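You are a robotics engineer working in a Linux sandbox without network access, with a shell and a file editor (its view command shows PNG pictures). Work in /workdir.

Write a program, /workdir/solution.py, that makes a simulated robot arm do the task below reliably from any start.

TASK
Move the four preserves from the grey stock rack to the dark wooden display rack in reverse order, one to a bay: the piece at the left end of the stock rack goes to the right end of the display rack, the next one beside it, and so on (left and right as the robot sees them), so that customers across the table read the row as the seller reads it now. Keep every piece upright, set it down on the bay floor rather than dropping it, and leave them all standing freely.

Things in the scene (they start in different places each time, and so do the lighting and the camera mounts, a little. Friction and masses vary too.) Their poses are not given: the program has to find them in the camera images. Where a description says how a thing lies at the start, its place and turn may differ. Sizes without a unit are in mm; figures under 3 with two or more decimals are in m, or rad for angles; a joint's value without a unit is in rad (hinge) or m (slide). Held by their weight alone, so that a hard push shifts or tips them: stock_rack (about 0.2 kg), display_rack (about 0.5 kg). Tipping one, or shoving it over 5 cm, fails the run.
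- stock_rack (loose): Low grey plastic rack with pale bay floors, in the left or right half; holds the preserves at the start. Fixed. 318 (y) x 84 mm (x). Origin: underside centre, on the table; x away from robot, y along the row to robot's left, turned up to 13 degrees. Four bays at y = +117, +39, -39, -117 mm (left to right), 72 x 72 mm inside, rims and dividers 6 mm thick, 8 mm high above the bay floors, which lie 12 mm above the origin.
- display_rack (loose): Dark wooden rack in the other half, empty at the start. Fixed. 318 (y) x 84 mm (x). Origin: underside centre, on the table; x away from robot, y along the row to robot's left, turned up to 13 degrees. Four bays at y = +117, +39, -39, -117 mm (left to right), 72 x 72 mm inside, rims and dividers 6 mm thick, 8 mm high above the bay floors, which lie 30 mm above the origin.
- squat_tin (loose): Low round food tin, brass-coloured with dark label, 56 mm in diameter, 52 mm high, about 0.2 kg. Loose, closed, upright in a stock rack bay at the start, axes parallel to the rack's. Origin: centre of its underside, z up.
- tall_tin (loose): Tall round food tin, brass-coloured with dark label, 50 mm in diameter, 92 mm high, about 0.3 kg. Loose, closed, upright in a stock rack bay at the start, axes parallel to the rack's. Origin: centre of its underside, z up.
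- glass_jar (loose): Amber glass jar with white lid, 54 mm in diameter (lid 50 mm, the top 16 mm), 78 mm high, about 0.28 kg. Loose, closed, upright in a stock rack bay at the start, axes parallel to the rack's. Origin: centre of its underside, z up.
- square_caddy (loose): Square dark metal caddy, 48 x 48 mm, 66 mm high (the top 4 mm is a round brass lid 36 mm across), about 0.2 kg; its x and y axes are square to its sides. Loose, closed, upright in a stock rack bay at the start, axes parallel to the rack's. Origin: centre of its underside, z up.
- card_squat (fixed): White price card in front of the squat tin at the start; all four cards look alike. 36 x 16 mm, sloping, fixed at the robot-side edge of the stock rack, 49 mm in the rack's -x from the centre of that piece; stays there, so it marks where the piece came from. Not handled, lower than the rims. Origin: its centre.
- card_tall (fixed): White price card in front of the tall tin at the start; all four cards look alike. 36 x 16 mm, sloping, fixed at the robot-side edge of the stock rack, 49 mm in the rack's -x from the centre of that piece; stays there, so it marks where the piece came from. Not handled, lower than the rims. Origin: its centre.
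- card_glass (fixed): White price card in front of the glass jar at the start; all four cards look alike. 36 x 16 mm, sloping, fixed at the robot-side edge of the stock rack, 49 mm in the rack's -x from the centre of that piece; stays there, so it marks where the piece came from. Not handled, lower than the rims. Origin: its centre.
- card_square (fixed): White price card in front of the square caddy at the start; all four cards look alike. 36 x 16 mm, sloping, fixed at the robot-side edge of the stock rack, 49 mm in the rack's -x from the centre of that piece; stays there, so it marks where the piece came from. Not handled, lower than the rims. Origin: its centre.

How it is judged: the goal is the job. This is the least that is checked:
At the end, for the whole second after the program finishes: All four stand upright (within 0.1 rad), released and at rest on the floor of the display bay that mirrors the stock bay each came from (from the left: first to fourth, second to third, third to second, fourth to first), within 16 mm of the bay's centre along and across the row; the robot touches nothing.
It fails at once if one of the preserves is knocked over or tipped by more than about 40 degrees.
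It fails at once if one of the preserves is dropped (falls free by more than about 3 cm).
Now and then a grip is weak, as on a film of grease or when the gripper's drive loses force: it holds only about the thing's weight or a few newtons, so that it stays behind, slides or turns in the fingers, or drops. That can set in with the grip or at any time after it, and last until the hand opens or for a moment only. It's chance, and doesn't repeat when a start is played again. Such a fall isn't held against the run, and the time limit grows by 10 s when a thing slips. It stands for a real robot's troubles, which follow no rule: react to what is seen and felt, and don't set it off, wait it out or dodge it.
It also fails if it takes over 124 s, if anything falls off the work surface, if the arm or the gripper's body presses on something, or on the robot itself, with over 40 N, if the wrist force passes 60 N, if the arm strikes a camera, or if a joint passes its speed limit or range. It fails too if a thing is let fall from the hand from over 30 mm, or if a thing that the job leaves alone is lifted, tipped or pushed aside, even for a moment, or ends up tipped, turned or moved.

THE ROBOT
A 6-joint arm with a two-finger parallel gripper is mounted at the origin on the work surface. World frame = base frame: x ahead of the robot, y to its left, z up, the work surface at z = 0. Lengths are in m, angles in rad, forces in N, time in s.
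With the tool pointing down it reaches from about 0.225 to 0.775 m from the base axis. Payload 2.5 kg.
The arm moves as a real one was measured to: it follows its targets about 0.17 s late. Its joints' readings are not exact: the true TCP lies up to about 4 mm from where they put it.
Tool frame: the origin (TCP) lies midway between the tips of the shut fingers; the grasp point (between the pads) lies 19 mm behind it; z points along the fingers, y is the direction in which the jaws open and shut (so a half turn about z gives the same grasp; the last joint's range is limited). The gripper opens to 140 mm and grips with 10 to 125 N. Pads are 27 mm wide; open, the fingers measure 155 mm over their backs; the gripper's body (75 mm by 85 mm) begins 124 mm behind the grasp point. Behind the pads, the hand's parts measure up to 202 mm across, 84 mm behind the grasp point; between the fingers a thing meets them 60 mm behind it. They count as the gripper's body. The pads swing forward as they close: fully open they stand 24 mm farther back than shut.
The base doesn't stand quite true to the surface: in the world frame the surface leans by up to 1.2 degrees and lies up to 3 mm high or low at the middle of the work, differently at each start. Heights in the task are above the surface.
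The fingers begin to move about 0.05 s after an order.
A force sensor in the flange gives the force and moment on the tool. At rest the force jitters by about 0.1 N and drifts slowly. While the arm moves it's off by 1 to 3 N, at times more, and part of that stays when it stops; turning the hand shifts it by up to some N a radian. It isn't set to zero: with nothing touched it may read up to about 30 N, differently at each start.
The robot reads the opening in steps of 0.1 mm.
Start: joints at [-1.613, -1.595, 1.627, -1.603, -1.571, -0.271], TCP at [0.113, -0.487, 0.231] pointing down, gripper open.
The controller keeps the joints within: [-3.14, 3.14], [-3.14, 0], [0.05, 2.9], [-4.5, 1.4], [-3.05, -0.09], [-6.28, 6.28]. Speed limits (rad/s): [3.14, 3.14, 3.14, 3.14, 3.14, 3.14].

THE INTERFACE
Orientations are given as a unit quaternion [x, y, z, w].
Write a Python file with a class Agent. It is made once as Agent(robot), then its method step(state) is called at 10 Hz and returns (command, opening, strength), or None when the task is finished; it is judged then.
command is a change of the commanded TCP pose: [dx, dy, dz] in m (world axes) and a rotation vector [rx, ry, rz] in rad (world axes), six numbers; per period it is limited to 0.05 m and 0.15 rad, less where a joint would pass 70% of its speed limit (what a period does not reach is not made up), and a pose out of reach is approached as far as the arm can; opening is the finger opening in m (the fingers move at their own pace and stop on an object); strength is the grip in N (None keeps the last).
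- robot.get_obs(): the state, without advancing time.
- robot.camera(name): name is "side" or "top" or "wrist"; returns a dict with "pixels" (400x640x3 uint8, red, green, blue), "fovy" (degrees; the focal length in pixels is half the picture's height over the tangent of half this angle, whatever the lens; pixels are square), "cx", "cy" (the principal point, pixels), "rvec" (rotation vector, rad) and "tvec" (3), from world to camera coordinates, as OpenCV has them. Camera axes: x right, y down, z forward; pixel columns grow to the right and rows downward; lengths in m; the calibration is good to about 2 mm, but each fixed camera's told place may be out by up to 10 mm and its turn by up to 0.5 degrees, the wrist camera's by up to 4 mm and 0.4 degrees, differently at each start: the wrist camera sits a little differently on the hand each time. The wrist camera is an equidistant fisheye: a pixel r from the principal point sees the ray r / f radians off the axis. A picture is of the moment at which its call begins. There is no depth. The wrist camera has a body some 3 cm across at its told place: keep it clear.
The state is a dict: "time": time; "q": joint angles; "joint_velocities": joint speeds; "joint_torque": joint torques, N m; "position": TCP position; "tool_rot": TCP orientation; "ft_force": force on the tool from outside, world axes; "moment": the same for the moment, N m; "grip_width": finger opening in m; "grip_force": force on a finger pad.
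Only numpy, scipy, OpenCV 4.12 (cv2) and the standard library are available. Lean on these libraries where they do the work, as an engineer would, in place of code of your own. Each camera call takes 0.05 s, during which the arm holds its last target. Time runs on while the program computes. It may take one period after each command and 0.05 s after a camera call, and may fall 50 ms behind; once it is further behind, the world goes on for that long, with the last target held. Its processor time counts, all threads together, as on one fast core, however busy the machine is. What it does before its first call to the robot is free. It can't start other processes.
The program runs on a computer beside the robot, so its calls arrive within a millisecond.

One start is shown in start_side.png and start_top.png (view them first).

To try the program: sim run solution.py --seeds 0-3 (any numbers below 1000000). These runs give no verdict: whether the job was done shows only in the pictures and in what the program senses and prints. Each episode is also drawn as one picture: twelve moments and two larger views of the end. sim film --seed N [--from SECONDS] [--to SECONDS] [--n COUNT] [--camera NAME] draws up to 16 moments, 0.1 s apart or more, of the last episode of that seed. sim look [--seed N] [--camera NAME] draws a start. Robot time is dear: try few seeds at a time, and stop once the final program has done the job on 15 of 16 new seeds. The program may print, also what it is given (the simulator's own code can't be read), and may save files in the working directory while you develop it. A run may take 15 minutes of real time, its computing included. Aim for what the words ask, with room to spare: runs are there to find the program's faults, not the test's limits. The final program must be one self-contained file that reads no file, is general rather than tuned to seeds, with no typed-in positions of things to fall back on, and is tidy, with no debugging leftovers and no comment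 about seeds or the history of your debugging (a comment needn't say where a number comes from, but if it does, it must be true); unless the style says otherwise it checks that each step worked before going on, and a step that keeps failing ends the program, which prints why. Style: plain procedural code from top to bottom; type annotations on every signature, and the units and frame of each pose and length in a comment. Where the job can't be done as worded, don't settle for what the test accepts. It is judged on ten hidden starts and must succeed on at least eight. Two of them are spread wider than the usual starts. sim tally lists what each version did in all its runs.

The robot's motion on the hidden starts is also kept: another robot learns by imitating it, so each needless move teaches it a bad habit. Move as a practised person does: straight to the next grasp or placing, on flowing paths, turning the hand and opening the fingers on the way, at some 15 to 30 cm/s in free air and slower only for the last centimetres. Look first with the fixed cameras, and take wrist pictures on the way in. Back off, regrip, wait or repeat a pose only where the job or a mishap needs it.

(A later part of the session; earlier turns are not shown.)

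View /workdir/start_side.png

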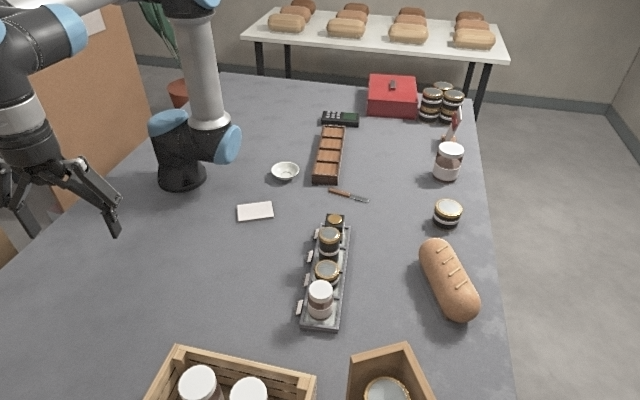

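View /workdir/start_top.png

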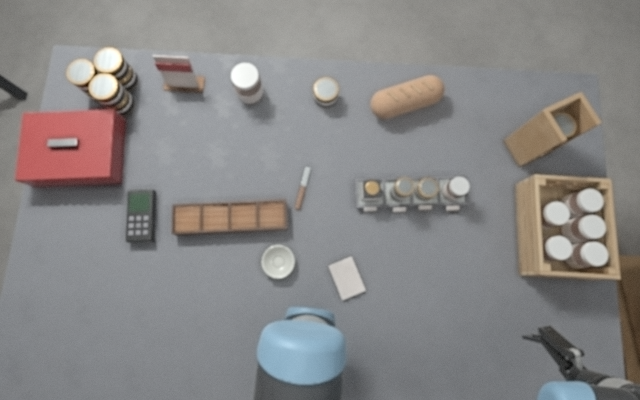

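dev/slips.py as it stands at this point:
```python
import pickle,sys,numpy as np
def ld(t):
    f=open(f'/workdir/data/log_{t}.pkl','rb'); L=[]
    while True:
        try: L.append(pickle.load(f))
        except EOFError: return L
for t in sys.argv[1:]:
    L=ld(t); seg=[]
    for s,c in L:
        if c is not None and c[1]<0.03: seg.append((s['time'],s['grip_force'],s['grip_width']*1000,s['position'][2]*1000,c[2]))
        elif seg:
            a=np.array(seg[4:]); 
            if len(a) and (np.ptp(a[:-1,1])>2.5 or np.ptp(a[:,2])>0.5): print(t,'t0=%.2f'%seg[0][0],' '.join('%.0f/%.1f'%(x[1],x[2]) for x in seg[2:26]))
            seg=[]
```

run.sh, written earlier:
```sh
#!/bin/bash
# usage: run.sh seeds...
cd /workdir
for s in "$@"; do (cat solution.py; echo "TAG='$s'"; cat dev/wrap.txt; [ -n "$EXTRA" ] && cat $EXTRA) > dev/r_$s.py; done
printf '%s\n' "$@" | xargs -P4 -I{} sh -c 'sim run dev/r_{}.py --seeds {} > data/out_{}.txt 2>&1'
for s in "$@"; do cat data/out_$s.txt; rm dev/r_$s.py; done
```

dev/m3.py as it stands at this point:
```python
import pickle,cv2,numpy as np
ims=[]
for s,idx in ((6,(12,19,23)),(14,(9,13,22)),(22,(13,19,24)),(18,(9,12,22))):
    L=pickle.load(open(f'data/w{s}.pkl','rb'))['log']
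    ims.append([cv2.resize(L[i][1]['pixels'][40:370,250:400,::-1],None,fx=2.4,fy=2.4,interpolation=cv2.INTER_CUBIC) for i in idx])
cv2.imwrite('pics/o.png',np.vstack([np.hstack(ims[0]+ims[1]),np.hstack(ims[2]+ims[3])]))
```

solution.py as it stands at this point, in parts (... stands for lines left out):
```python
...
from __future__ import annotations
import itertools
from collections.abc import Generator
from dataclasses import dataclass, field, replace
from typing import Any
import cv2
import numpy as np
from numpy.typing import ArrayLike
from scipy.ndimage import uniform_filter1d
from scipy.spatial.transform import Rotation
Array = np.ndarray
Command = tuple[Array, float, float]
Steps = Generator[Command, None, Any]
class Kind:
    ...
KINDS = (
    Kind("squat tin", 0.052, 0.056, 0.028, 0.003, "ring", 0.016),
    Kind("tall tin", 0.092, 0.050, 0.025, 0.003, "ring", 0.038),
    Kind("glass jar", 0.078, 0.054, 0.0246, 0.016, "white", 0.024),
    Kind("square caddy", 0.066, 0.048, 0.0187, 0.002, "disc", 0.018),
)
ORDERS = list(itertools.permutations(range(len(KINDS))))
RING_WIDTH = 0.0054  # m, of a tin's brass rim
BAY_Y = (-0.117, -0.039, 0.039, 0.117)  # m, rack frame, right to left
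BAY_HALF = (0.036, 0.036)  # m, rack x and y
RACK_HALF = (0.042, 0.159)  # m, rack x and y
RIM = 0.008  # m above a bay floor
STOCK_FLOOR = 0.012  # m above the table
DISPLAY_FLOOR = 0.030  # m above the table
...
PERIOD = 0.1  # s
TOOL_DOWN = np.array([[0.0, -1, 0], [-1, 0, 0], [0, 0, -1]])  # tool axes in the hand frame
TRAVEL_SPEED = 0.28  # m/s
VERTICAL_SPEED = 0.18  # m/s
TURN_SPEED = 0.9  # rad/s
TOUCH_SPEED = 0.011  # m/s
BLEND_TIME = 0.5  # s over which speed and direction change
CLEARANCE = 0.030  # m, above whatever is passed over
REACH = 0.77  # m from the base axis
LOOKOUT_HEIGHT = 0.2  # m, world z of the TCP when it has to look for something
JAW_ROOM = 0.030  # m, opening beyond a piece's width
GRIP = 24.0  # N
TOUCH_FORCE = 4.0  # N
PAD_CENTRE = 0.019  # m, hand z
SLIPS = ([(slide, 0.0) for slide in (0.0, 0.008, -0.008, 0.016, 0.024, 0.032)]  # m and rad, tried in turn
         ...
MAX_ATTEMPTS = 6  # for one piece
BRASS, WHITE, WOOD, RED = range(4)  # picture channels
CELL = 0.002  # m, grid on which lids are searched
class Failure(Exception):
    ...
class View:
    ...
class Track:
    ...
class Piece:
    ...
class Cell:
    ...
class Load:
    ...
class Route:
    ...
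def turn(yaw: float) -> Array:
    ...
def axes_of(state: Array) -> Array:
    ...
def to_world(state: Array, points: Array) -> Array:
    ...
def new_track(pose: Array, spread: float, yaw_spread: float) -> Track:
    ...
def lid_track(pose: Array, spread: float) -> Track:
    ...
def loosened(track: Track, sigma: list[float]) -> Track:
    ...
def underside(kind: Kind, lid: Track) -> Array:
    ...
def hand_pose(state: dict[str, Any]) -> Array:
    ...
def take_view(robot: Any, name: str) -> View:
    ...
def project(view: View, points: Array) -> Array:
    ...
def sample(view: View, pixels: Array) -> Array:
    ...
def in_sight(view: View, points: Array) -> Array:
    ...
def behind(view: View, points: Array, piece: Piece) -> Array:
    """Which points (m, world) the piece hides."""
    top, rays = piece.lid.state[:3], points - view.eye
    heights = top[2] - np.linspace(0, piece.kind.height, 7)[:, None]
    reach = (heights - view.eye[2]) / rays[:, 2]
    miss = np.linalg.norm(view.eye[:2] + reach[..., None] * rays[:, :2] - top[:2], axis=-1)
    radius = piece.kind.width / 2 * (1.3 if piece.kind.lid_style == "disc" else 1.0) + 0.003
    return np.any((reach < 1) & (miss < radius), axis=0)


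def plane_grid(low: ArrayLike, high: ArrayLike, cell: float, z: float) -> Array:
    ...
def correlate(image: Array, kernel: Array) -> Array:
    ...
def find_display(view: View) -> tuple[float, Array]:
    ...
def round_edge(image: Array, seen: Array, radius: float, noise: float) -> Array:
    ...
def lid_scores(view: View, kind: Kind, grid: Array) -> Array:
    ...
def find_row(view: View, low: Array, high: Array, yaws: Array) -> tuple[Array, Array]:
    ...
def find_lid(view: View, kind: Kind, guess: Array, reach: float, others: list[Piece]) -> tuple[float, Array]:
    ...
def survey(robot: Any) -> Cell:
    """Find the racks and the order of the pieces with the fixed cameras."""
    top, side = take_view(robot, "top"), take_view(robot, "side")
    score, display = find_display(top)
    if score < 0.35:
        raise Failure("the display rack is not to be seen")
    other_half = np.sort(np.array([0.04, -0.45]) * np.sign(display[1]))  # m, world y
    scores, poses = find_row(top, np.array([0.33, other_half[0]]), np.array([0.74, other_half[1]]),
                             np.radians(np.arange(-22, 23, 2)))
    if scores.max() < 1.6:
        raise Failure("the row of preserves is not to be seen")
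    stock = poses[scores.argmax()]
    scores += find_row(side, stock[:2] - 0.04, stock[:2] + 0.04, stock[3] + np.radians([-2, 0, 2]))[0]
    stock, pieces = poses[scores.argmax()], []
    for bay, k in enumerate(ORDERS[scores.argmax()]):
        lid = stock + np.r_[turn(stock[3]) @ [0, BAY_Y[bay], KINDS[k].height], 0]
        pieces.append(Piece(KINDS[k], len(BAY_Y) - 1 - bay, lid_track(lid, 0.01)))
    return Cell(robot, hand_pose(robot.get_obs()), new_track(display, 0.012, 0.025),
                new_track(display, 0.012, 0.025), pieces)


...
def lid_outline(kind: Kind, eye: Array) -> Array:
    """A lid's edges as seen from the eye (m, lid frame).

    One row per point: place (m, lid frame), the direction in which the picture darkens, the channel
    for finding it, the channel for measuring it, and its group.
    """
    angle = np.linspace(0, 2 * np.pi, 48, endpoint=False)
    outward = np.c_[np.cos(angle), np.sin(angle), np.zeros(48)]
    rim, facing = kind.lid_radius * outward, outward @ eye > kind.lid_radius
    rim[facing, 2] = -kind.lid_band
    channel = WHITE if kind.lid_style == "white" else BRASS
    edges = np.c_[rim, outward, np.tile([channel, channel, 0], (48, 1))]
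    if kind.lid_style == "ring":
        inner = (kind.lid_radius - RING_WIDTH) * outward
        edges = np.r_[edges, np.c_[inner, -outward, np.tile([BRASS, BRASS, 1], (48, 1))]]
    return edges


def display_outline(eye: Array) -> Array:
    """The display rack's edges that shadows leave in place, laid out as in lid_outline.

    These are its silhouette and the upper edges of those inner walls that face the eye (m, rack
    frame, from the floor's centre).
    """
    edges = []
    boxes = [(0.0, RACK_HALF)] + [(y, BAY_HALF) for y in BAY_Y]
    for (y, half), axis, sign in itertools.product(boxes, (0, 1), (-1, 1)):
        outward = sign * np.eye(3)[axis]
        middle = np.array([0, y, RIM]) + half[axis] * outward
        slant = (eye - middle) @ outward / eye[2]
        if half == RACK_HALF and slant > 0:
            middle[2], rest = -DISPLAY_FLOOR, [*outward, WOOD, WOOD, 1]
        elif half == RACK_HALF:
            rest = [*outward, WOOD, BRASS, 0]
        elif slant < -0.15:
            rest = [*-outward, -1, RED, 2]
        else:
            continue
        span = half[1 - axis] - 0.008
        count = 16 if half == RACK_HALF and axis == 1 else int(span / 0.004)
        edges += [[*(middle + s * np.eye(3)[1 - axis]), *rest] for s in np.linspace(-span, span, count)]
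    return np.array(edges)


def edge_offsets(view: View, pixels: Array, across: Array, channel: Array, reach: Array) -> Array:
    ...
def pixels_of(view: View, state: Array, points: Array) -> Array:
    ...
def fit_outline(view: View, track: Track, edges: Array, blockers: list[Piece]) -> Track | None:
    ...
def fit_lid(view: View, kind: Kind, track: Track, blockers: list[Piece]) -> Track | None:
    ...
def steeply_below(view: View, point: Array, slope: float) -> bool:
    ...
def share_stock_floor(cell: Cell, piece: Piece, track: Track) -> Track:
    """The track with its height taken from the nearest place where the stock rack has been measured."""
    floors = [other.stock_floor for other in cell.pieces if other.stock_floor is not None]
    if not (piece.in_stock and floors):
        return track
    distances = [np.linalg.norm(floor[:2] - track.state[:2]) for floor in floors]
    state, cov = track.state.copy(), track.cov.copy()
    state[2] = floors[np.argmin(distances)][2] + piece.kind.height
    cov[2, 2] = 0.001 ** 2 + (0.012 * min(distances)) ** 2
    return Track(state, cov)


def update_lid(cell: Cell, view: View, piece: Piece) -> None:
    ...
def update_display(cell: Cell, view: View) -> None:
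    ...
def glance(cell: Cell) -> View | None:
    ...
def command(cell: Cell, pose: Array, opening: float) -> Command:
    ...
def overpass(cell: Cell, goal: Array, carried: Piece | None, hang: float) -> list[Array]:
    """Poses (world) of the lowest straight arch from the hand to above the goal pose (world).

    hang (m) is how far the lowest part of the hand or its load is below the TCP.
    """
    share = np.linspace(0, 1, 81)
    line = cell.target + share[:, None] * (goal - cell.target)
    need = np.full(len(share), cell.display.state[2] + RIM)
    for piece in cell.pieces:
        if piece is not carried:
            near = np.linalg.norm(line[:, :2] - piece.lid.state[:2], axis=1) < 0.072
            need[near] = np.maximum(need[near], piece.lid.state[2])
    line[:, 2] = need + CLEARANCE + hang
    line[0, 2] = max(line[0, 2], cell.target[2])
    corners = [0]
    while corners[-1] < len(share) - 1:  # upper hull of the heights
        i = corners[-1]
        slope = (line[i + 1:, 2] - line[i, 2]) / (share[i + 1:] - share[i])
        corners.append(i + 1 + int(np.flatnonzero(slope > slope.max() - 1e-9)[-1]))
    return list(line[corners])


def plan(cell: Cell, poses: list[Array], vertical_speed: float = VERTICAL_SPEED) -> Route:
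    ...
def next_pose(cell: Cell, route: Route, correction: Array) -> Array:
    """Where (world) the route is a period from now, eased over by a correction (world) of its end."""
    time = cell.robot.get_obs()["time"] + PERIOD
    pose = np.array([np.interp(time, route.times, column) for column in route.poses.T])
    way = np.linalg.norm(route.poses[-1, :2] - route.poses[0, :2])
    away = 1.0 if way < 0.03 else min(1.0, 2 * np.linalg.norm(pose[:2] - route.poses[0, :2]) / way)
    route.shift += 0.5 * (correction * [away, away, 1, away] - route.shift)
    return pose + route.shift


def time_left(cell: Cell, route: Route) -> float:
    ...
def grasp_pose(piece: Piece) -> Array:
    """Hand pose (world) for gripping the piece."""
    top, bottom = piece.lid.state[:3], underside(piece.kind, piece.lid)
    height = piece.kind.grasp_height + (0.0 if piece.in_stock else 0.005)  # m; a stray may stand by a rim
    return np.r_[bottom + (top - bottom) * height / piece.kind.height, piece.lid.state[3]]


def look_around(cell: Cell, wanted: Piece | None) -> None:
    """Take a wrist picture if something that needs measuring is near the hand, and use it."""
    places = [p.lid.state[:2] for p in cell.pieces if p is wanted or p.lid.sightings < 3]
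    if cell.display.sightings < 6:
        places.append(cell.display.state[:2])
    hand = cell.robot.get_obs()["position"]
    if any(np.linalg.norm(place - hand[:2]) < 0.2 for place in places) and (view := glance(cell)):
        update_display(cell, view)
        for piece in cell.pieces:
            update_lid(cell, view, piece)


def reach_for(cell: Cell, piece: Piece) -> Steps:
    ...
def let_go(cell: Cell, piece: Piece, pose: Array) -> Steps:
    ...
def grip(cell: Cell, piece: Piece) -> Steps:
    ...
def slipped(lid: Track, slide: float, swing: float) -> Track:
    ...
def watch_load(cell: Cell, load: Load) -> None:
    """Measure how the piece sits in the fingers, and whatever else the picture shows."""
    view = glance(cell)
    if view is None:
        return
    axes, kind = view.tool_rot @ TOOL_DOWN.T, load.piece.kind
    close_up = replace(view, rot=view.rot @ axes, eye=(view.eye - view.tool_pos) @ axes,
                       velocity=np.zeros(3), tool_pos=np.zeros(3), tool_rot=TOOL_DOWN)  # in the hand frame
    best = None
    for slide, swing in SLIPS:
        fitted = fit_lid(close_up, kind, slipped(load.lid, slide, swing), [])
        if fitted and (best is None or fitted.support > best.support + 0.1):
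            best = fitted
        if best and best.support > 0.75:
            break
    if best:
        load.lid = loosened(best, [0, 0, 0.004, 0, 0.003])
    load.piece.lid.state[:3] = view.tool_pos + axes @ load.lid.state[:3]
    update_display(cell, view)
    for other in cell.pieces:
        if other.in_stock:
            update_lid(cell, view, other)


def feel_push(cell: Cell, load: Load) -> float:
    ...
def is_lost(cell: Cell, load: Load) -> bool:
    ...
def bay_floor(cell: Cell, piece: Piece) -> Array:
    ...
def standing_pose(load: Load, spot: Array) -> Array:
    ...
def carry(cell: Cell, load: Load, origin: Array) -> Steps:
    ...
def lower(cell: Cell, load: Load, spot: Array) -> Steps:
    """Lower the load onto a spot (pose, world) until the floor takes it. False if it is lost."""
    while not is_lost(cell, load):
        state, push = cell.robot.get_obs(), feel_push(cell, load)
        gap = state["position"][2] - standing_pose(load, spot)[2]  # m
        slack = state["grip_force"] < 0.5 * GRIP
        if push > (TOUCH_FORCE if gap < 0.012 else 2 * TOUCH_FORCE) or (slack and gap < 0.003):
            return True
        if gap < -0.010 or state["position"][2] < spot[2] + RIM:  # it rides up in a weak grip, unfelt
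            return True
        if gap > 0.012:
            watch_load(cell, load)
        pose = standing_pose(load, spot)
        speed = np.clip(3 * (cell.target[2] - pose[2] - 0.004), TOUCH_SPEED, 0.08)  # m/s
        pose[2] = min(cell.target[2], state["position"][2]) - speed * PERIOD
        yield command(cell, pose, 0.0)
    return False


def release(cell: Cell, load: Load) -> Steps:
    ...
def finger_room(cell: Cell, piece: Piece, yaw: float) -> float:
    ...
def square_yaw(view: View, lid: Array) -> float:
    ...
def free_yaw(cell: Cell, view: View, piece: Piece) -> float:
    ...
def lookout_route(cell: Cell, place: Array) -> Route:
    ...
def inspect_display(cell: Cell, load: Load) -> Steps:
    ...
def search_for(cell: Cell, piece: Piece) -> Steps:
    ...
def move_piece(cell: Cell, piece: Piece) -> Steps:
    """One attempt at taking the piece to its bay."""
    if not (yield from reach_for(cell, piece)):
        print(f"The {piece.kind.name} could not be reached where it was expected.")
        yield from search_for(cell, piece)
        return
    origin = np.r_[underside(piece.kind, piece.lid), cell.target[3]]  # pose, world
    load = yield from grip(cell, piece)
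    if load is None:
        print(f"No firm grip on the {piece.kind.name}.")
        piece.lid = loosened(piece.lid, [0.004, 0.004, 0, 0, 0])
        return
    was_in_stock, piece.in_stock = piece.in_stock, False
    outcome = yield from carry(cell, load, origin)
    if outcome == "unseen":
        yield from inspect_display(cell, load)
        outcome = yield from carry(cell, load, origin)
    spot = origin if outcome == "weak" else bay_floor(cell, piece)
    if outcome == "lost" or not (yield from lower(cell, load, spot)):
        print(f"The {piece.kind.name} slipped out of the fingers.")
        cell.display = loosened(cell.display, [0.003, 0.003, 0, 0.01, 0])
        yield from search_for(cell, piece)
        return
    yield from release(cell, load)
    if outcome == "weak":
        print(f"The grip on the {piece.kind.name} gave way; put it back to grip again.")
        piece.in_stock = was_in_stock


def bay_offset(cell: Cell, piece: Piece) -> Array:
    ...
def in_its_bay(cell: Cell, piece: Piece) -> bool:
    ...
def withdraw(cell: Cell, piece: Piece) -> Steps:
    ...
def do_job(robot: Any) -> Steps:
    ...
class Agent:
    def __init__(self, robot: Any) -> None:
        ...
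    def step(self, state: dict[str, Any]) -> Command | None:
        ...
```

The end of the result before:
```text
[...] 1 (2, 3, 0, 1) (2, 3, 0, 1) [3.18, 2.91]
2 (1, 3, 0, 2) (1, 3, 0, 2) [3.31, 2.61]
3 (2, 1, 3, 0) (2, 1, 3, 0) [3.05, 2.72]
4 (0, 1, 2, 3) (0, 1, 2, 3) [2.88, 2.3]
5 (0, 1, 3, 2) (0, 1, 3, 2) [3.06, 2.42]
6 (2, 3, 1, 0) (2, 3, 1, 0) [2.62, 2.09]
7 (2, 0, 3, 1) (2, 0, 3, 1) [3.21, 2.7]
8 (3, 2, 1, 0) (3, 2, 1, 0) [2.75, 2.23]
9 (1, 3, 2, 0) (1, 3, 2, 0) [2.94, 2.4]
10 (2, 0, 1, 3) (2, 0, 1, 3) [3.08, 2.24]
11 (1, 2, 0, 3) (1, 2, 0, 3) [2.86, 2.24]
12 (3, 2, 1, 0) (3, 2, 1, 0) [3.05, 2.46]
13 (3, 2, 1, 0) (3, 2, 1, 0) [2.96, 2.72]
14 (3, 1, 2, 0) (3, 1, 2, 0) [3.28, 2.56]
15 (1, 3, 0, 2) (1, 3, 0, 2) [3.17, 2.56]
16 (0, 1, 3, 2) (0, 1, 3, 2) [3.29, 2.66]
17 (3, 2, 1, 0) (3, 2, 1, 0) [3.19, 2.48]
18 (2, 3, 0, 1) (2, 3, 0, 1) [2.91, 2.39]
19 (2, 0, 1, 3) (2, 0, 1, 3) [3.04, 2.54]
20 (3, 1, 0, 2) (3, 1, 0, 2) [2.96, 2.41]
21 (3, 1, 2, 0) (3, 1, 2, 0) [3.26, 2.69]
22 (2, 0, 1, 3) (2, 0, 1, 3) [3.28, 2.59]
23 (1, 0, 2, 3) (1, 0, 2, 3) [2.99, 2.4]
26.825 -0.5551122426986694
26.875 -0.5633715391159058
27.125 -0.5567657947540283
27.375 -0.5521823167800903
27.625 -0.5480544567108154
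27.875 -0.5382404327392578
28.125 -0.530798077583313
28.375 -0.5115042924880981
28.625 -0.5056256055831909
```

```bash
cd /workdir; python3 - <<'E'
s=open('solution.py').read()
def rep(a,b):
    global s
    assert a in s,a
    s=s.replace(a,b)
rep('''        if fitted and (best is None or fitted.support > best.support + 0.1):
            best = fitted
''','''        needed = max(best.support + 0.1 if best else 0.0, 0.9 if swing else 0.0)  # shadows can mimic a swing
        if fitted and fitted.support > needed:
            best = fitted
''')
rep('''    for finding it, the channel for measuring it, and its group.
''','''    for finding it (-1: only to be measured once others fix its place), the channel for measuring
    it, and its group.
''')
rep("def look_around(cell: Cell, wanted: Piece | None)","def look_around(cell: Cell, wanted: Piece)")
rep("    line = cell.target + share[:, None] * (goal - cell.target)\n    need = np.full(len(share), cell.display.state[2] + RIM)\n","    line = cell.target + share[:, None] * (goal - cell.target)  # poses, world\n    need = np.full(len(share), cell.display.state[2] + RIM)  # m, world z of what lies beneath\n")
rep("route.poses[0, :2])\n    away","route.poses[0, :2])  # m\n    away")
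rep("+ half[axis] * outward\n","+ half[axis] * outward  # m, rack frame\n")
rep("half[1 - axis] - 0.008\n","half[1 - axis] - 0.008  # m\n")
rep("KINDS[k].height], 0]\n","KINDS[k].height], 0]  # pose, world\n")
rep('''    hand = cell.robot.get_obs()["position"]
''','''    hand = cell.robot.get_obs()["position"]  # m, world
''')
rep("        pose = standing_pose(load, spot)\n","        pose = standing_pose(load, spot)  # world\n")
rep("else bay_floor(cell, piece)\n","else bay_floor(cell, piece)  # pose, world\n")
rep("for floor in floors]\n","for floor in floors]  # m\n")
rep("else 1.0) + 0.003\n","else 1.0) + 0.003  # m\n")
open('solution.py','w').write(s)
E
export OMP_NUM_THREADS=1; V=1 python3 dev/replay.py 4 10 11
sed -i "s/^DROP=.*/DROP={'30':(9,0),'31':(4,1.55),'32':(1,1.3)}/" dev/drop.txt
cat >> dev/drop.txt <<'E'
if TAG=='30':
    _ud=update_display; _id=inspect_display; _blind=[True]
    def update_display(c,v):
        if not _blind[0]: _ud(c,v)
    def inspect_display(c,l):
        _blind[0]=False; print('inspect'); return _id(c,l)
E
EXTRA=dev/drop.txt dev/run.sh 30 31 32
```

```text
4 ['squat -2.5', 'tilt 0.01 sup 0.90', 'tall  -0.5', 'tilt 0.00 sup 0.93', 'glass -2.9', 'tilt -0.00 sup 0.69', 'tilt -0.01 sup 1.00'] 0.4 [10.3, 11.6, 10.6, 10.9]
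10 ['glass -2.1', 'tilt 0.00 sup 0.96', 'squat -0.7', 'tilt 0.01 sup 0.91', 'tall  -0.9', 'tilt 0.00 sup 0.89', 'tilt -0.12 sup 1.00'] 0.1 [11.9, 13.7, 13.1, 13.5]
11 ['tall  4.6', 'tilt 0.01 sup 0.89', 'glass 4.5', 'tilt -0.00 sup 0.90', 'squat 3.6', 'tilt 0.00 sup 0.79', 'tilt -0.01 sup 1.00'] 9.8 [7.0, 9.3, 8.3, 7.7]
seed 30: ran (35.74 s, 0.19 s of it while the program computed)
  peaks (forces smoothed over 0.04 s; joint_speed as a share of its limit): {'wrist_N': 12.85, 'joint_speed': 0.26}
  printed:
    inspect
    The square caddy stands in bay 1 from the left, -2.0 mm across and -1.0 mm along the row from its centre.
    The squat tin stands in bay 2 from the left, -1.1 mm across and -0.9 mm along the row from its centre.
    The glass jar stands in bay 3 from the left, -0.4 mm across and -1.0 mm along the row from its centre.
    The tall tin stands in bay 4 from the left, -0.5 mm across and -0.6 mm along the row from its centre.
seed 30 drawn, picture: /workdir/pics/film_61_30.png
1 run
seed 31: ran (32.53 s, 0.18 s of it while the program computed)
  peaks (forces smoothed over 0.04 s; joint_speed as a share of its limit): {'wrist_N': 19.47, 'joint_speed': 0.24}
  printed:
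    inject 28.3333 [0.594 0.064 0.094]
    inject 28.4333 [0.61  0.081 0.091]
    The squat tin stands in bay 1 from the left, -0.9 mm across and -1.7 mm along the row from its centre.
    The tall tin stands in bay 2 from the left, -1.3 mm across and -1.2 mm along the row from its centre.
    The glass jar stands in bay 3 from the left, -0.5 mm across and -1.2 mm along the row from its centre.
    The square caddy stands in bay 4 from the left, -2.6 mm across and -6.7 mm along the row from its centre.
seed 31 drawn, picture: /workdir/pics/film_63_31.png
1 run
seed 32: ran (10.63 s, 0.28 s of it while the program computed)
  peaks (forces smoothed over 0.04 s; joint_speed as a share of its limit): {'wrist_N': 4.03, 'joint_speed': 0.23}
  printed:
    inject 5.2333 [ 0.6   -0.128  0.134]
    inject 5.3333 [ 0.597 -0.1    0.14 ]
    The glass jar slipped out of the fingers.
    Stopped: the glass jar is not to be found standing upright
seed 32 drawn, picture: /workdir/pics/film_62_32.png
1 run
numpy/_core/fromnumeric.py:3860: RuntimeWarning: Mean of empty slice.
  return _methods._mean(a, axis=axis, dtype=dtype,
numpy/_core/_methods.py:144: RuntimeWarning: invalid value encountered in scalar divide
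  ret = ret.dtype.type(ret / rcount)
numpy/_core/_methods.py:222: RuntimeWarning: Degrees of freedom <= 0 for slice
  ret = _var(a, axis=axis, dtype=dtype, out=out, ddof=ddof,
numpy/_core/_methods.py:180: RuntimeWarning: invalid value encountered in divide
  arrmean = um.true_divide(arrmean, div, out=arrmean,
numpy/_core/_methods.py:214: RuntimeWarning: invalid value encountered in scalar divide
  ret = ret.dtype.type(ret / rcount)
Traceback (most recent call last):
  File "/workdir/dev/replay.py", line 50, in <module>
    print({k[:5]:(np.mean(v).round(1).item(),np.std(v).round(1).item(),np.max(v).round(1).item()) for k,v in T.items()},nn)
                                                                       ~~~~~~^^^
ValueError: zero-size array to reduction operation maximum which has no identity
```

View /workdir/pics/film_62_32.png

```bash
cd /workdir; time sim run solution.py --seeds 100-103; sim run solution.py --seeds 104-107
```

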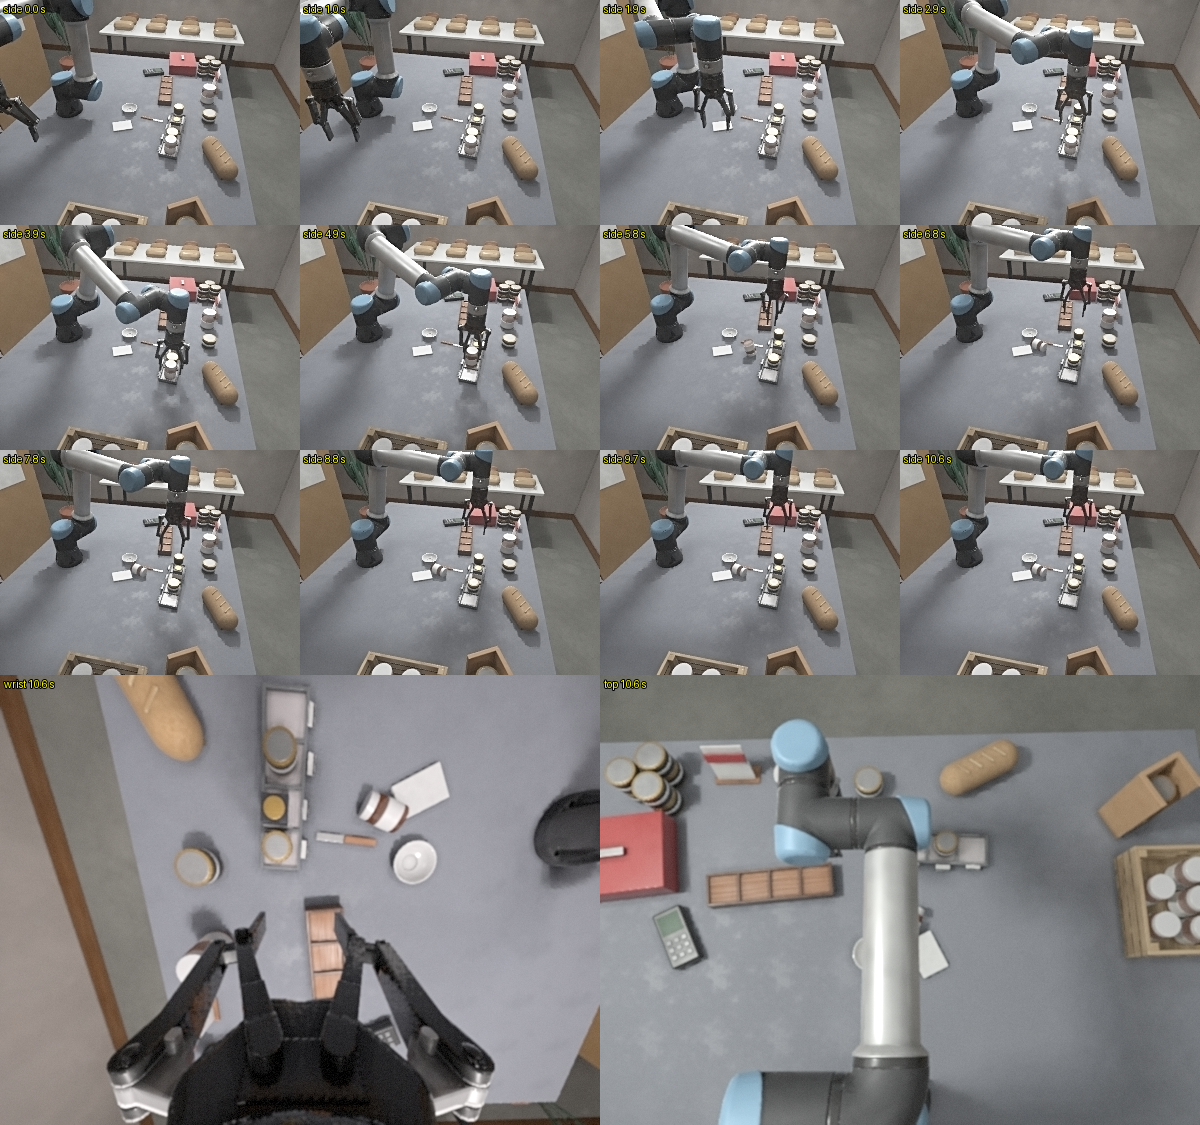

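```text
seed 100: ran (35.03 s, 0.18 s of it while the program computed)
  peaks (forces smoothed over 0.04 s; joint_speed as a share of its limit): {'wrist_N': 9.18, 'joint_speed': 0.3}
  printed:
    The square caddy stands in bay 1 from the left, -1.5 mm across and -1.5 mm along the row from its centre.
    The tall tin stands in bay 2 from the left, -1.2 mm across and -0.2 mm along the row from its centre.
    The squat tin stands in bay 3 from the left, -0.1 mm across and -0.2 mm along the row from its centre.
    The glass jar stands in bay 4 from the left, -0.2 mm across and +0.3 mm along the row from its centre.
seed 101: ran (34.39 s, 0.19 s of it while the program computed)
  peaks (forces smoothed over 0.04 s; joint_speed as a share of its limit): {'wrist_N': 12.05, 'joint_speed': 0.21}
  printed:
    The squat tin stands in bay 1 from the left, +0.4 mm across and -1.8 mm along the row from its centre.
    The glass jar stands in bay 2 from the left, +0.4 mm across and -1.3 mm along the row from its centre.
    The tall tin stands in bay 3 from the left, -0.2 mm across and -0.8 mm along the row from its centre.
    The square caddy stands in bay 4 from the left, -0.1 mm across and +0.1 mm along the row from its centre.
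seed 102: ran (36.58 s, 0.17 s of it while the program computed)
  peaks (forces smoothed over 0.04 s; joint_speed as a share of its limit): {'wrist_N': 13.77, 'joint_speed': 0.29}
  printed:
    The glass jar stands in bay 1 from the left, -0.5 mm across and -0.6 mm along the row from its centre.
    The square caddy stands in bay 2 from the left, -0.6 mm across and -0.2 mm along the row from its centre.
    The tall tin stands in bay 3 from the left, -0.7 mm across and -0.6 mm along the row from its centre.
    The squat tin stands in bay 4 from the left, -0.1 mm across and -0.8 mm along the row from its centre.
seed 103: ran (30.28 s, 0.18 s of it while the program computed)
  peaks (forces smoothed over 0.04 s; joint_speed as a share of its limit): {'wrist_N': 13.86, 'joint_speed': 0.23}
  printed:
    The glass jar stands in bay 1 from the left, -1.1 mm across and -1.1 mm along the row from its centre.
    The tall tin stands in bay 2 from the left, -1.4 mm across and -0.7 mm along the row from its centre.
    The square caddy stands in bay 3 from the left, -0.2 mm across and -0.0 mm along the row from its centre.
    The squat tin stands in bay 4 from the left, -0.4 mm across and -0.1 mm along the row from its centre.
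seed 100 drawn, picture: /workdir/pics/film_67_100.png
seed 101 drawn, picture: /workdir/pics/film_67_101.png
seed 102 drawn, picture: /workdir/pics/film_67_102.png
seed 103 drawn, picture: /workdir/pics/film_67_103.png
4 run
seed 104: ran (34.73 s, 0.17 s of it while the program computed)
  peaks (forces smoothed over 0.04 s; joint_speed as a share of its limit): {'wrist_N': 15.04, 'joint_speed': 0.34}
  printed:
    The grip on the tall tin gave way; put it back to grip again.
    The square caddy stands in bay 1 from the left, -1.9 mm across and -1.1 mm along the row from its centre.
    The glass jar stands in bay 2 from the left, -0.4 mm across and -1.0 mm along the row from its centre.
    The squat tin stands in bay 3 from the left, +0.0 mm across and -0.9 mm along the row from its centre.
    The tall tin stands in bay 4 from the left, -0.1 mm across and -0.8 mm along the row from its centre.
seed 105: ran (31.08 s, 0.18 s of it while the program computed)
  peaks (forces smoothed over 0.04 s; joint_speed as a share of its limit): {'wrist_N': 10.88, 'joint_speed': 0.28}
  printed:
    The tall tin stands in bay 1 from the left, +0.3 mm across and +0.5 mm along the row from its centre.
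    The glass jar stands in bay 2 from the left, +0.3 mm across and +0.2 mm along the row from its centre.
    The squat tin stands in bay 3 from the left, +0.2 mm across and +0.0 mm along the row from its centre.
    The square caddy stands in bay 4 from the left, +0.6 mm across and +0.4 mm along the row from its centre.
seed 106: ran (33.33 s, 0.18 s of it while the program computed)
  peaks (forces smoothed over 0.04 s; joint_speed as a share of its limit): {'wrist_N': 10.87, 'joint_speed': 0.22}
  printed:
    The grip on the tall tin gave way; put it back to grip again.
    The glass jar stands in bay 1 from the left, -1.5 mm across and -1.8 mm along the row from its centre.
    The square caddy stands in bay 2 from the left, -1.4 mm across and -0.8 mm along the row from its centre.
    The squat tin stands in bay 3 from the left, -0.6 mm across and +0.1 mm along the row from its centre.
    The tall tin stands in bay 4 from the left, -0.6 mm across and -1.9 mm along the row from its centre.
seed 107: ran (39.53 s, 0.18 s of it while the program computed)
  peaks (forces smoothed over 0.04 s; joint_speed as a share of its limit): {'wrist_N': 29.32, 'joint_speed': 0.26}
  printed:
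    The grip on the tall tin gave way; put it back to grip again.
    The grip on the tall tin gave way; put it back to grip again.
    The squat tin stands in bay 1 from the left, -0.1 mm across and +0.4 mm along the row from its centre.
    The tall tin stands in bay 2 from the left, +0.6 mm across and +0.3 mm along the row from its centre.
    The square caddy stands in bay 3 from the left, +0.6 mm across and +0.6 mm along the row from its centre.
    The glass jar stands in bay 4 from the left, +0.6 mm across and +0.0 mm along the row from its centre.
seed 104 drawn, picture: /workdir/pics/film_71_104.png
seed 105 drawn, picture: /workdir/pics/film_71_105.png
seed 106 drawn, picture: /workdir/pics/film_71_106.png
seed 107 drawn, picture: /workdir/pics/film_71_107.png
4 run

real	2m2.827s
user	0m0.022s
sys	0m0.009s
```

```bash
cd /workdir; cat > dev/ends.py <<'E'
import cv2,sys,glob,numpy as np
ims=[]
for s in sys.argv[1:]:
    im=cv2.imread(sorted(glob.glob(f'pics/film_*_{s}.png'),key=lambda f:int(f.split('_')[1]))[-1])
    a=cv2.resize(im[0:225,0:300][60:200,110:250],(376,376)); b=cv2.resize(im[450:675,900:1200][60:200,110:250],(376,376)); w=im[700:1076,190:410]
    r=np.hstack([a,b,w]); cv2.putText(r,s,(5,25),0,.8,(0,0,255),2); ims.append(r)
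cv2.imwrite('pics/o.png',np.vstack([np.hstack(ims[i:i+2]) for i in range(0,len(ims),2)]))
E
python3 dev/ends.py 100 101 102 103 104 105 106 107; dev/run.sh 104 106 107 | grep -v stands; python3 dev/slips.py 104 106 107
```

View /workdir/pics/o.png

```text
seed 104: ran (33.02 s, 0.17 s of it while the program computed)
  peaks (forces smoothed over 0.04 s; joint_speed as a share of its limit): {'wrist_N': 15.04, 'joint_speed': 0.34}
  printed:
seed 104 drawn, picture: /workdir/pics/film_74_104.png
1 run
seed 106: ran (31.52 s, 0.17 s of it while the program computed)
  peaks (forces smoothed over 0.04 s; joint_speed as a share of its limit): {'wrist_N': 11.17, 'joint_speed': 0.22}
  printed:
seed 106 drawn, picture: /workdir/pics/film_73_106.png
1 run
seed 107: ran (37.93 s, 0.17 s of it while the program computed)
  peaks (forces smoothed over 0.04 s; joint_speed as a share of its limit): {'wrist_N': 27.31, 'joint_speed': 0.26}
  printed:
    The grip on the tall tin gave way; put it back to grip again.
seed 107 drawn, picture: /workdir/pics/film_72_107.png
1 run
106 t0=3.88 24/53.0 25/53.0 24/53.0 24/53.0 24/53.0 24/53.0 24/53.0 24/53.0 24/53.0 24/53.0 24/53.0 24/53.0 24/53.0 24/53.0 24/53.0 24/53.0 24/53.0 24/53.0 24/53.0 28/52.8 28/52.8 28/52.8 28/52.8 28/52.8
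107 t0=10.93 24/49.3 24/49.3 24/49.3 24/49.2 24/48.8 28/48.6 28/48.6
```

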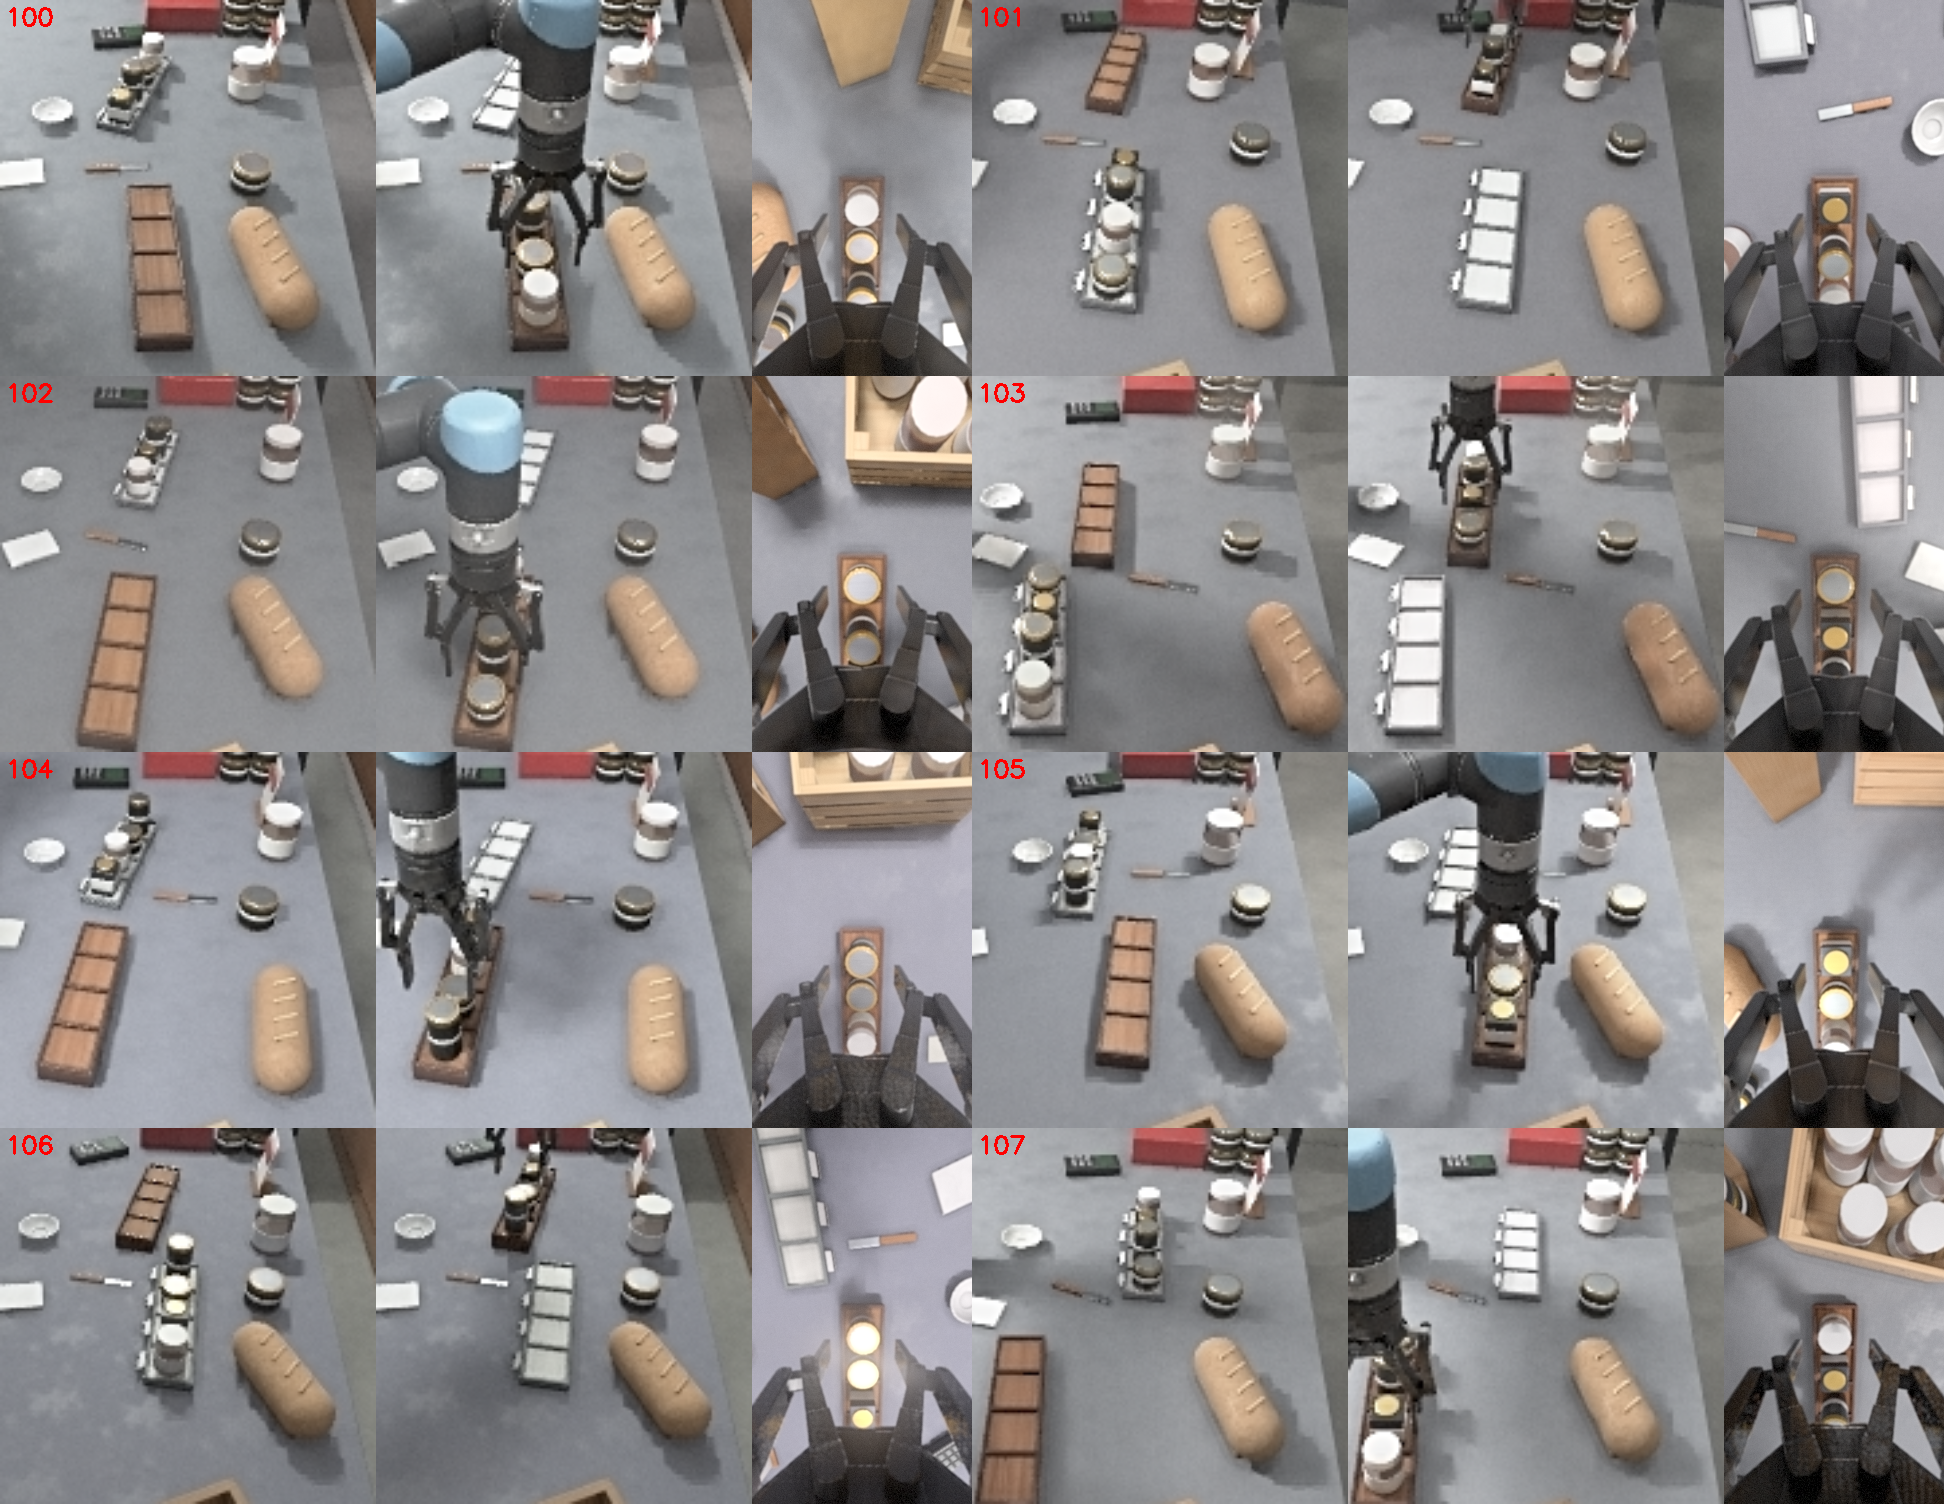

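```bash
cd /workdir && md5sum solution.py && sim run solution.py --seeds 108-111 2>&1 | tail -60
```

```text
ac875299a1cf7056e13f7c327d5bb1c5  solution.py
seed 108: ran (36.48 s, 0.18 s of it while the program computed)
  peaks (forces smoothed over 0.04 s; joint_speed as a share of its limit): {'wrist_N': 13.12, 'joint_speed': 0.29}
  printed:
    The tall tin stands in bay 1 from the left, -3.3 mm across and -0.7 mm along the row from its centre.
    The glass jar stands in bay 2 from the left, -2.0 mm across and -0.9 mm along the row from its centre.
    The square caddy stands in bay 3 from the left, -1.2 mm across and -0.5 mm along the row from its centre.
    The squat tin stands in bay 4 from the left, -0.7 mm across and -0.6 mm along the row from its centre.
seed 109: ran (35.73 s, 0.17 s of it while the program computed)
  peaks (forces smoothed over 0.04 s; joint_speed as a share of its limit): {'wrist_N': 14.08, 'joint_speed': 0.23}
  printed:
    The grip on the tall tin gave way; put it back to grip again.
    The square caddy stands in bay 1 from the left, -1.1 mm across and -1.9 mm along the row from its centre.
    The squat tin stands in bay 2 from the left, -0.4 mm across and -1.7 mm along the row from its centre.
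    The tall tin stands in bay 3 from the left, +0.0 mm across and -0.8 mm along the row from its centre.
    The glass jar stands in bay 4 from the left, -0.0 mm across and +0.0 mm along the row from its centre.
seed 110: ran (32.08 s, 0.18 s of it while the program computed)
  peaks (forces smoothed over 0.04 s; joint_speed as a share of its limit): {'wrist_N': 9.32, 'joint_speed': 0.24}
  printed:
    The square caddy stands in bay 1 from the left, -1.2 mm across and +0.3 mm along the row from its centre.
    The glass jar stands in bay 2 from the left, -0.9 mm across and -0.5 mm along the row from its centre.
    The tall tin stands in bay 3 from the left, -1.1 mm across and -0.2 mm along the row from its centre.
    The squat tin stands in bay 4 from the left, -0.1 mm across and +0.3 mm along the row from its centre.
seed 111: ran (36.63 s, 0.18 s of it while the program computed)
  peaks (forces smoothed over 0.04 s; joint_speed as a share of its limit): {'wrist_N': 9.16, 'joint_speed': 0.25}
  printed:
    The squat tin stands in bay 1 from the left, +0.2 mm across and -0.3 mm along the row from its centre.
    The square caddy stands in bay 2 from the left, -0.0 mm across and +0.1 mm along the row from its centre.
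    The tall tin stands in bay 3 from the left, +0.4 mm across and -0.5 mm along the row from its centre.
    The glass jar stands in bay 4 from the left, +0.3 mm across and -0.5 mm along the row from its centre.
seed 108 drawn, picture: /workdir/pics/film_78_108.png
seed 109 drawn, picture: /workdir/pics/film_78_109.png
seed 110 drawn, picture: /workdir/pics/film_78_110.png
seed 111 drawn, picture: /workdir/pics/film_78_111.png
4 run
```

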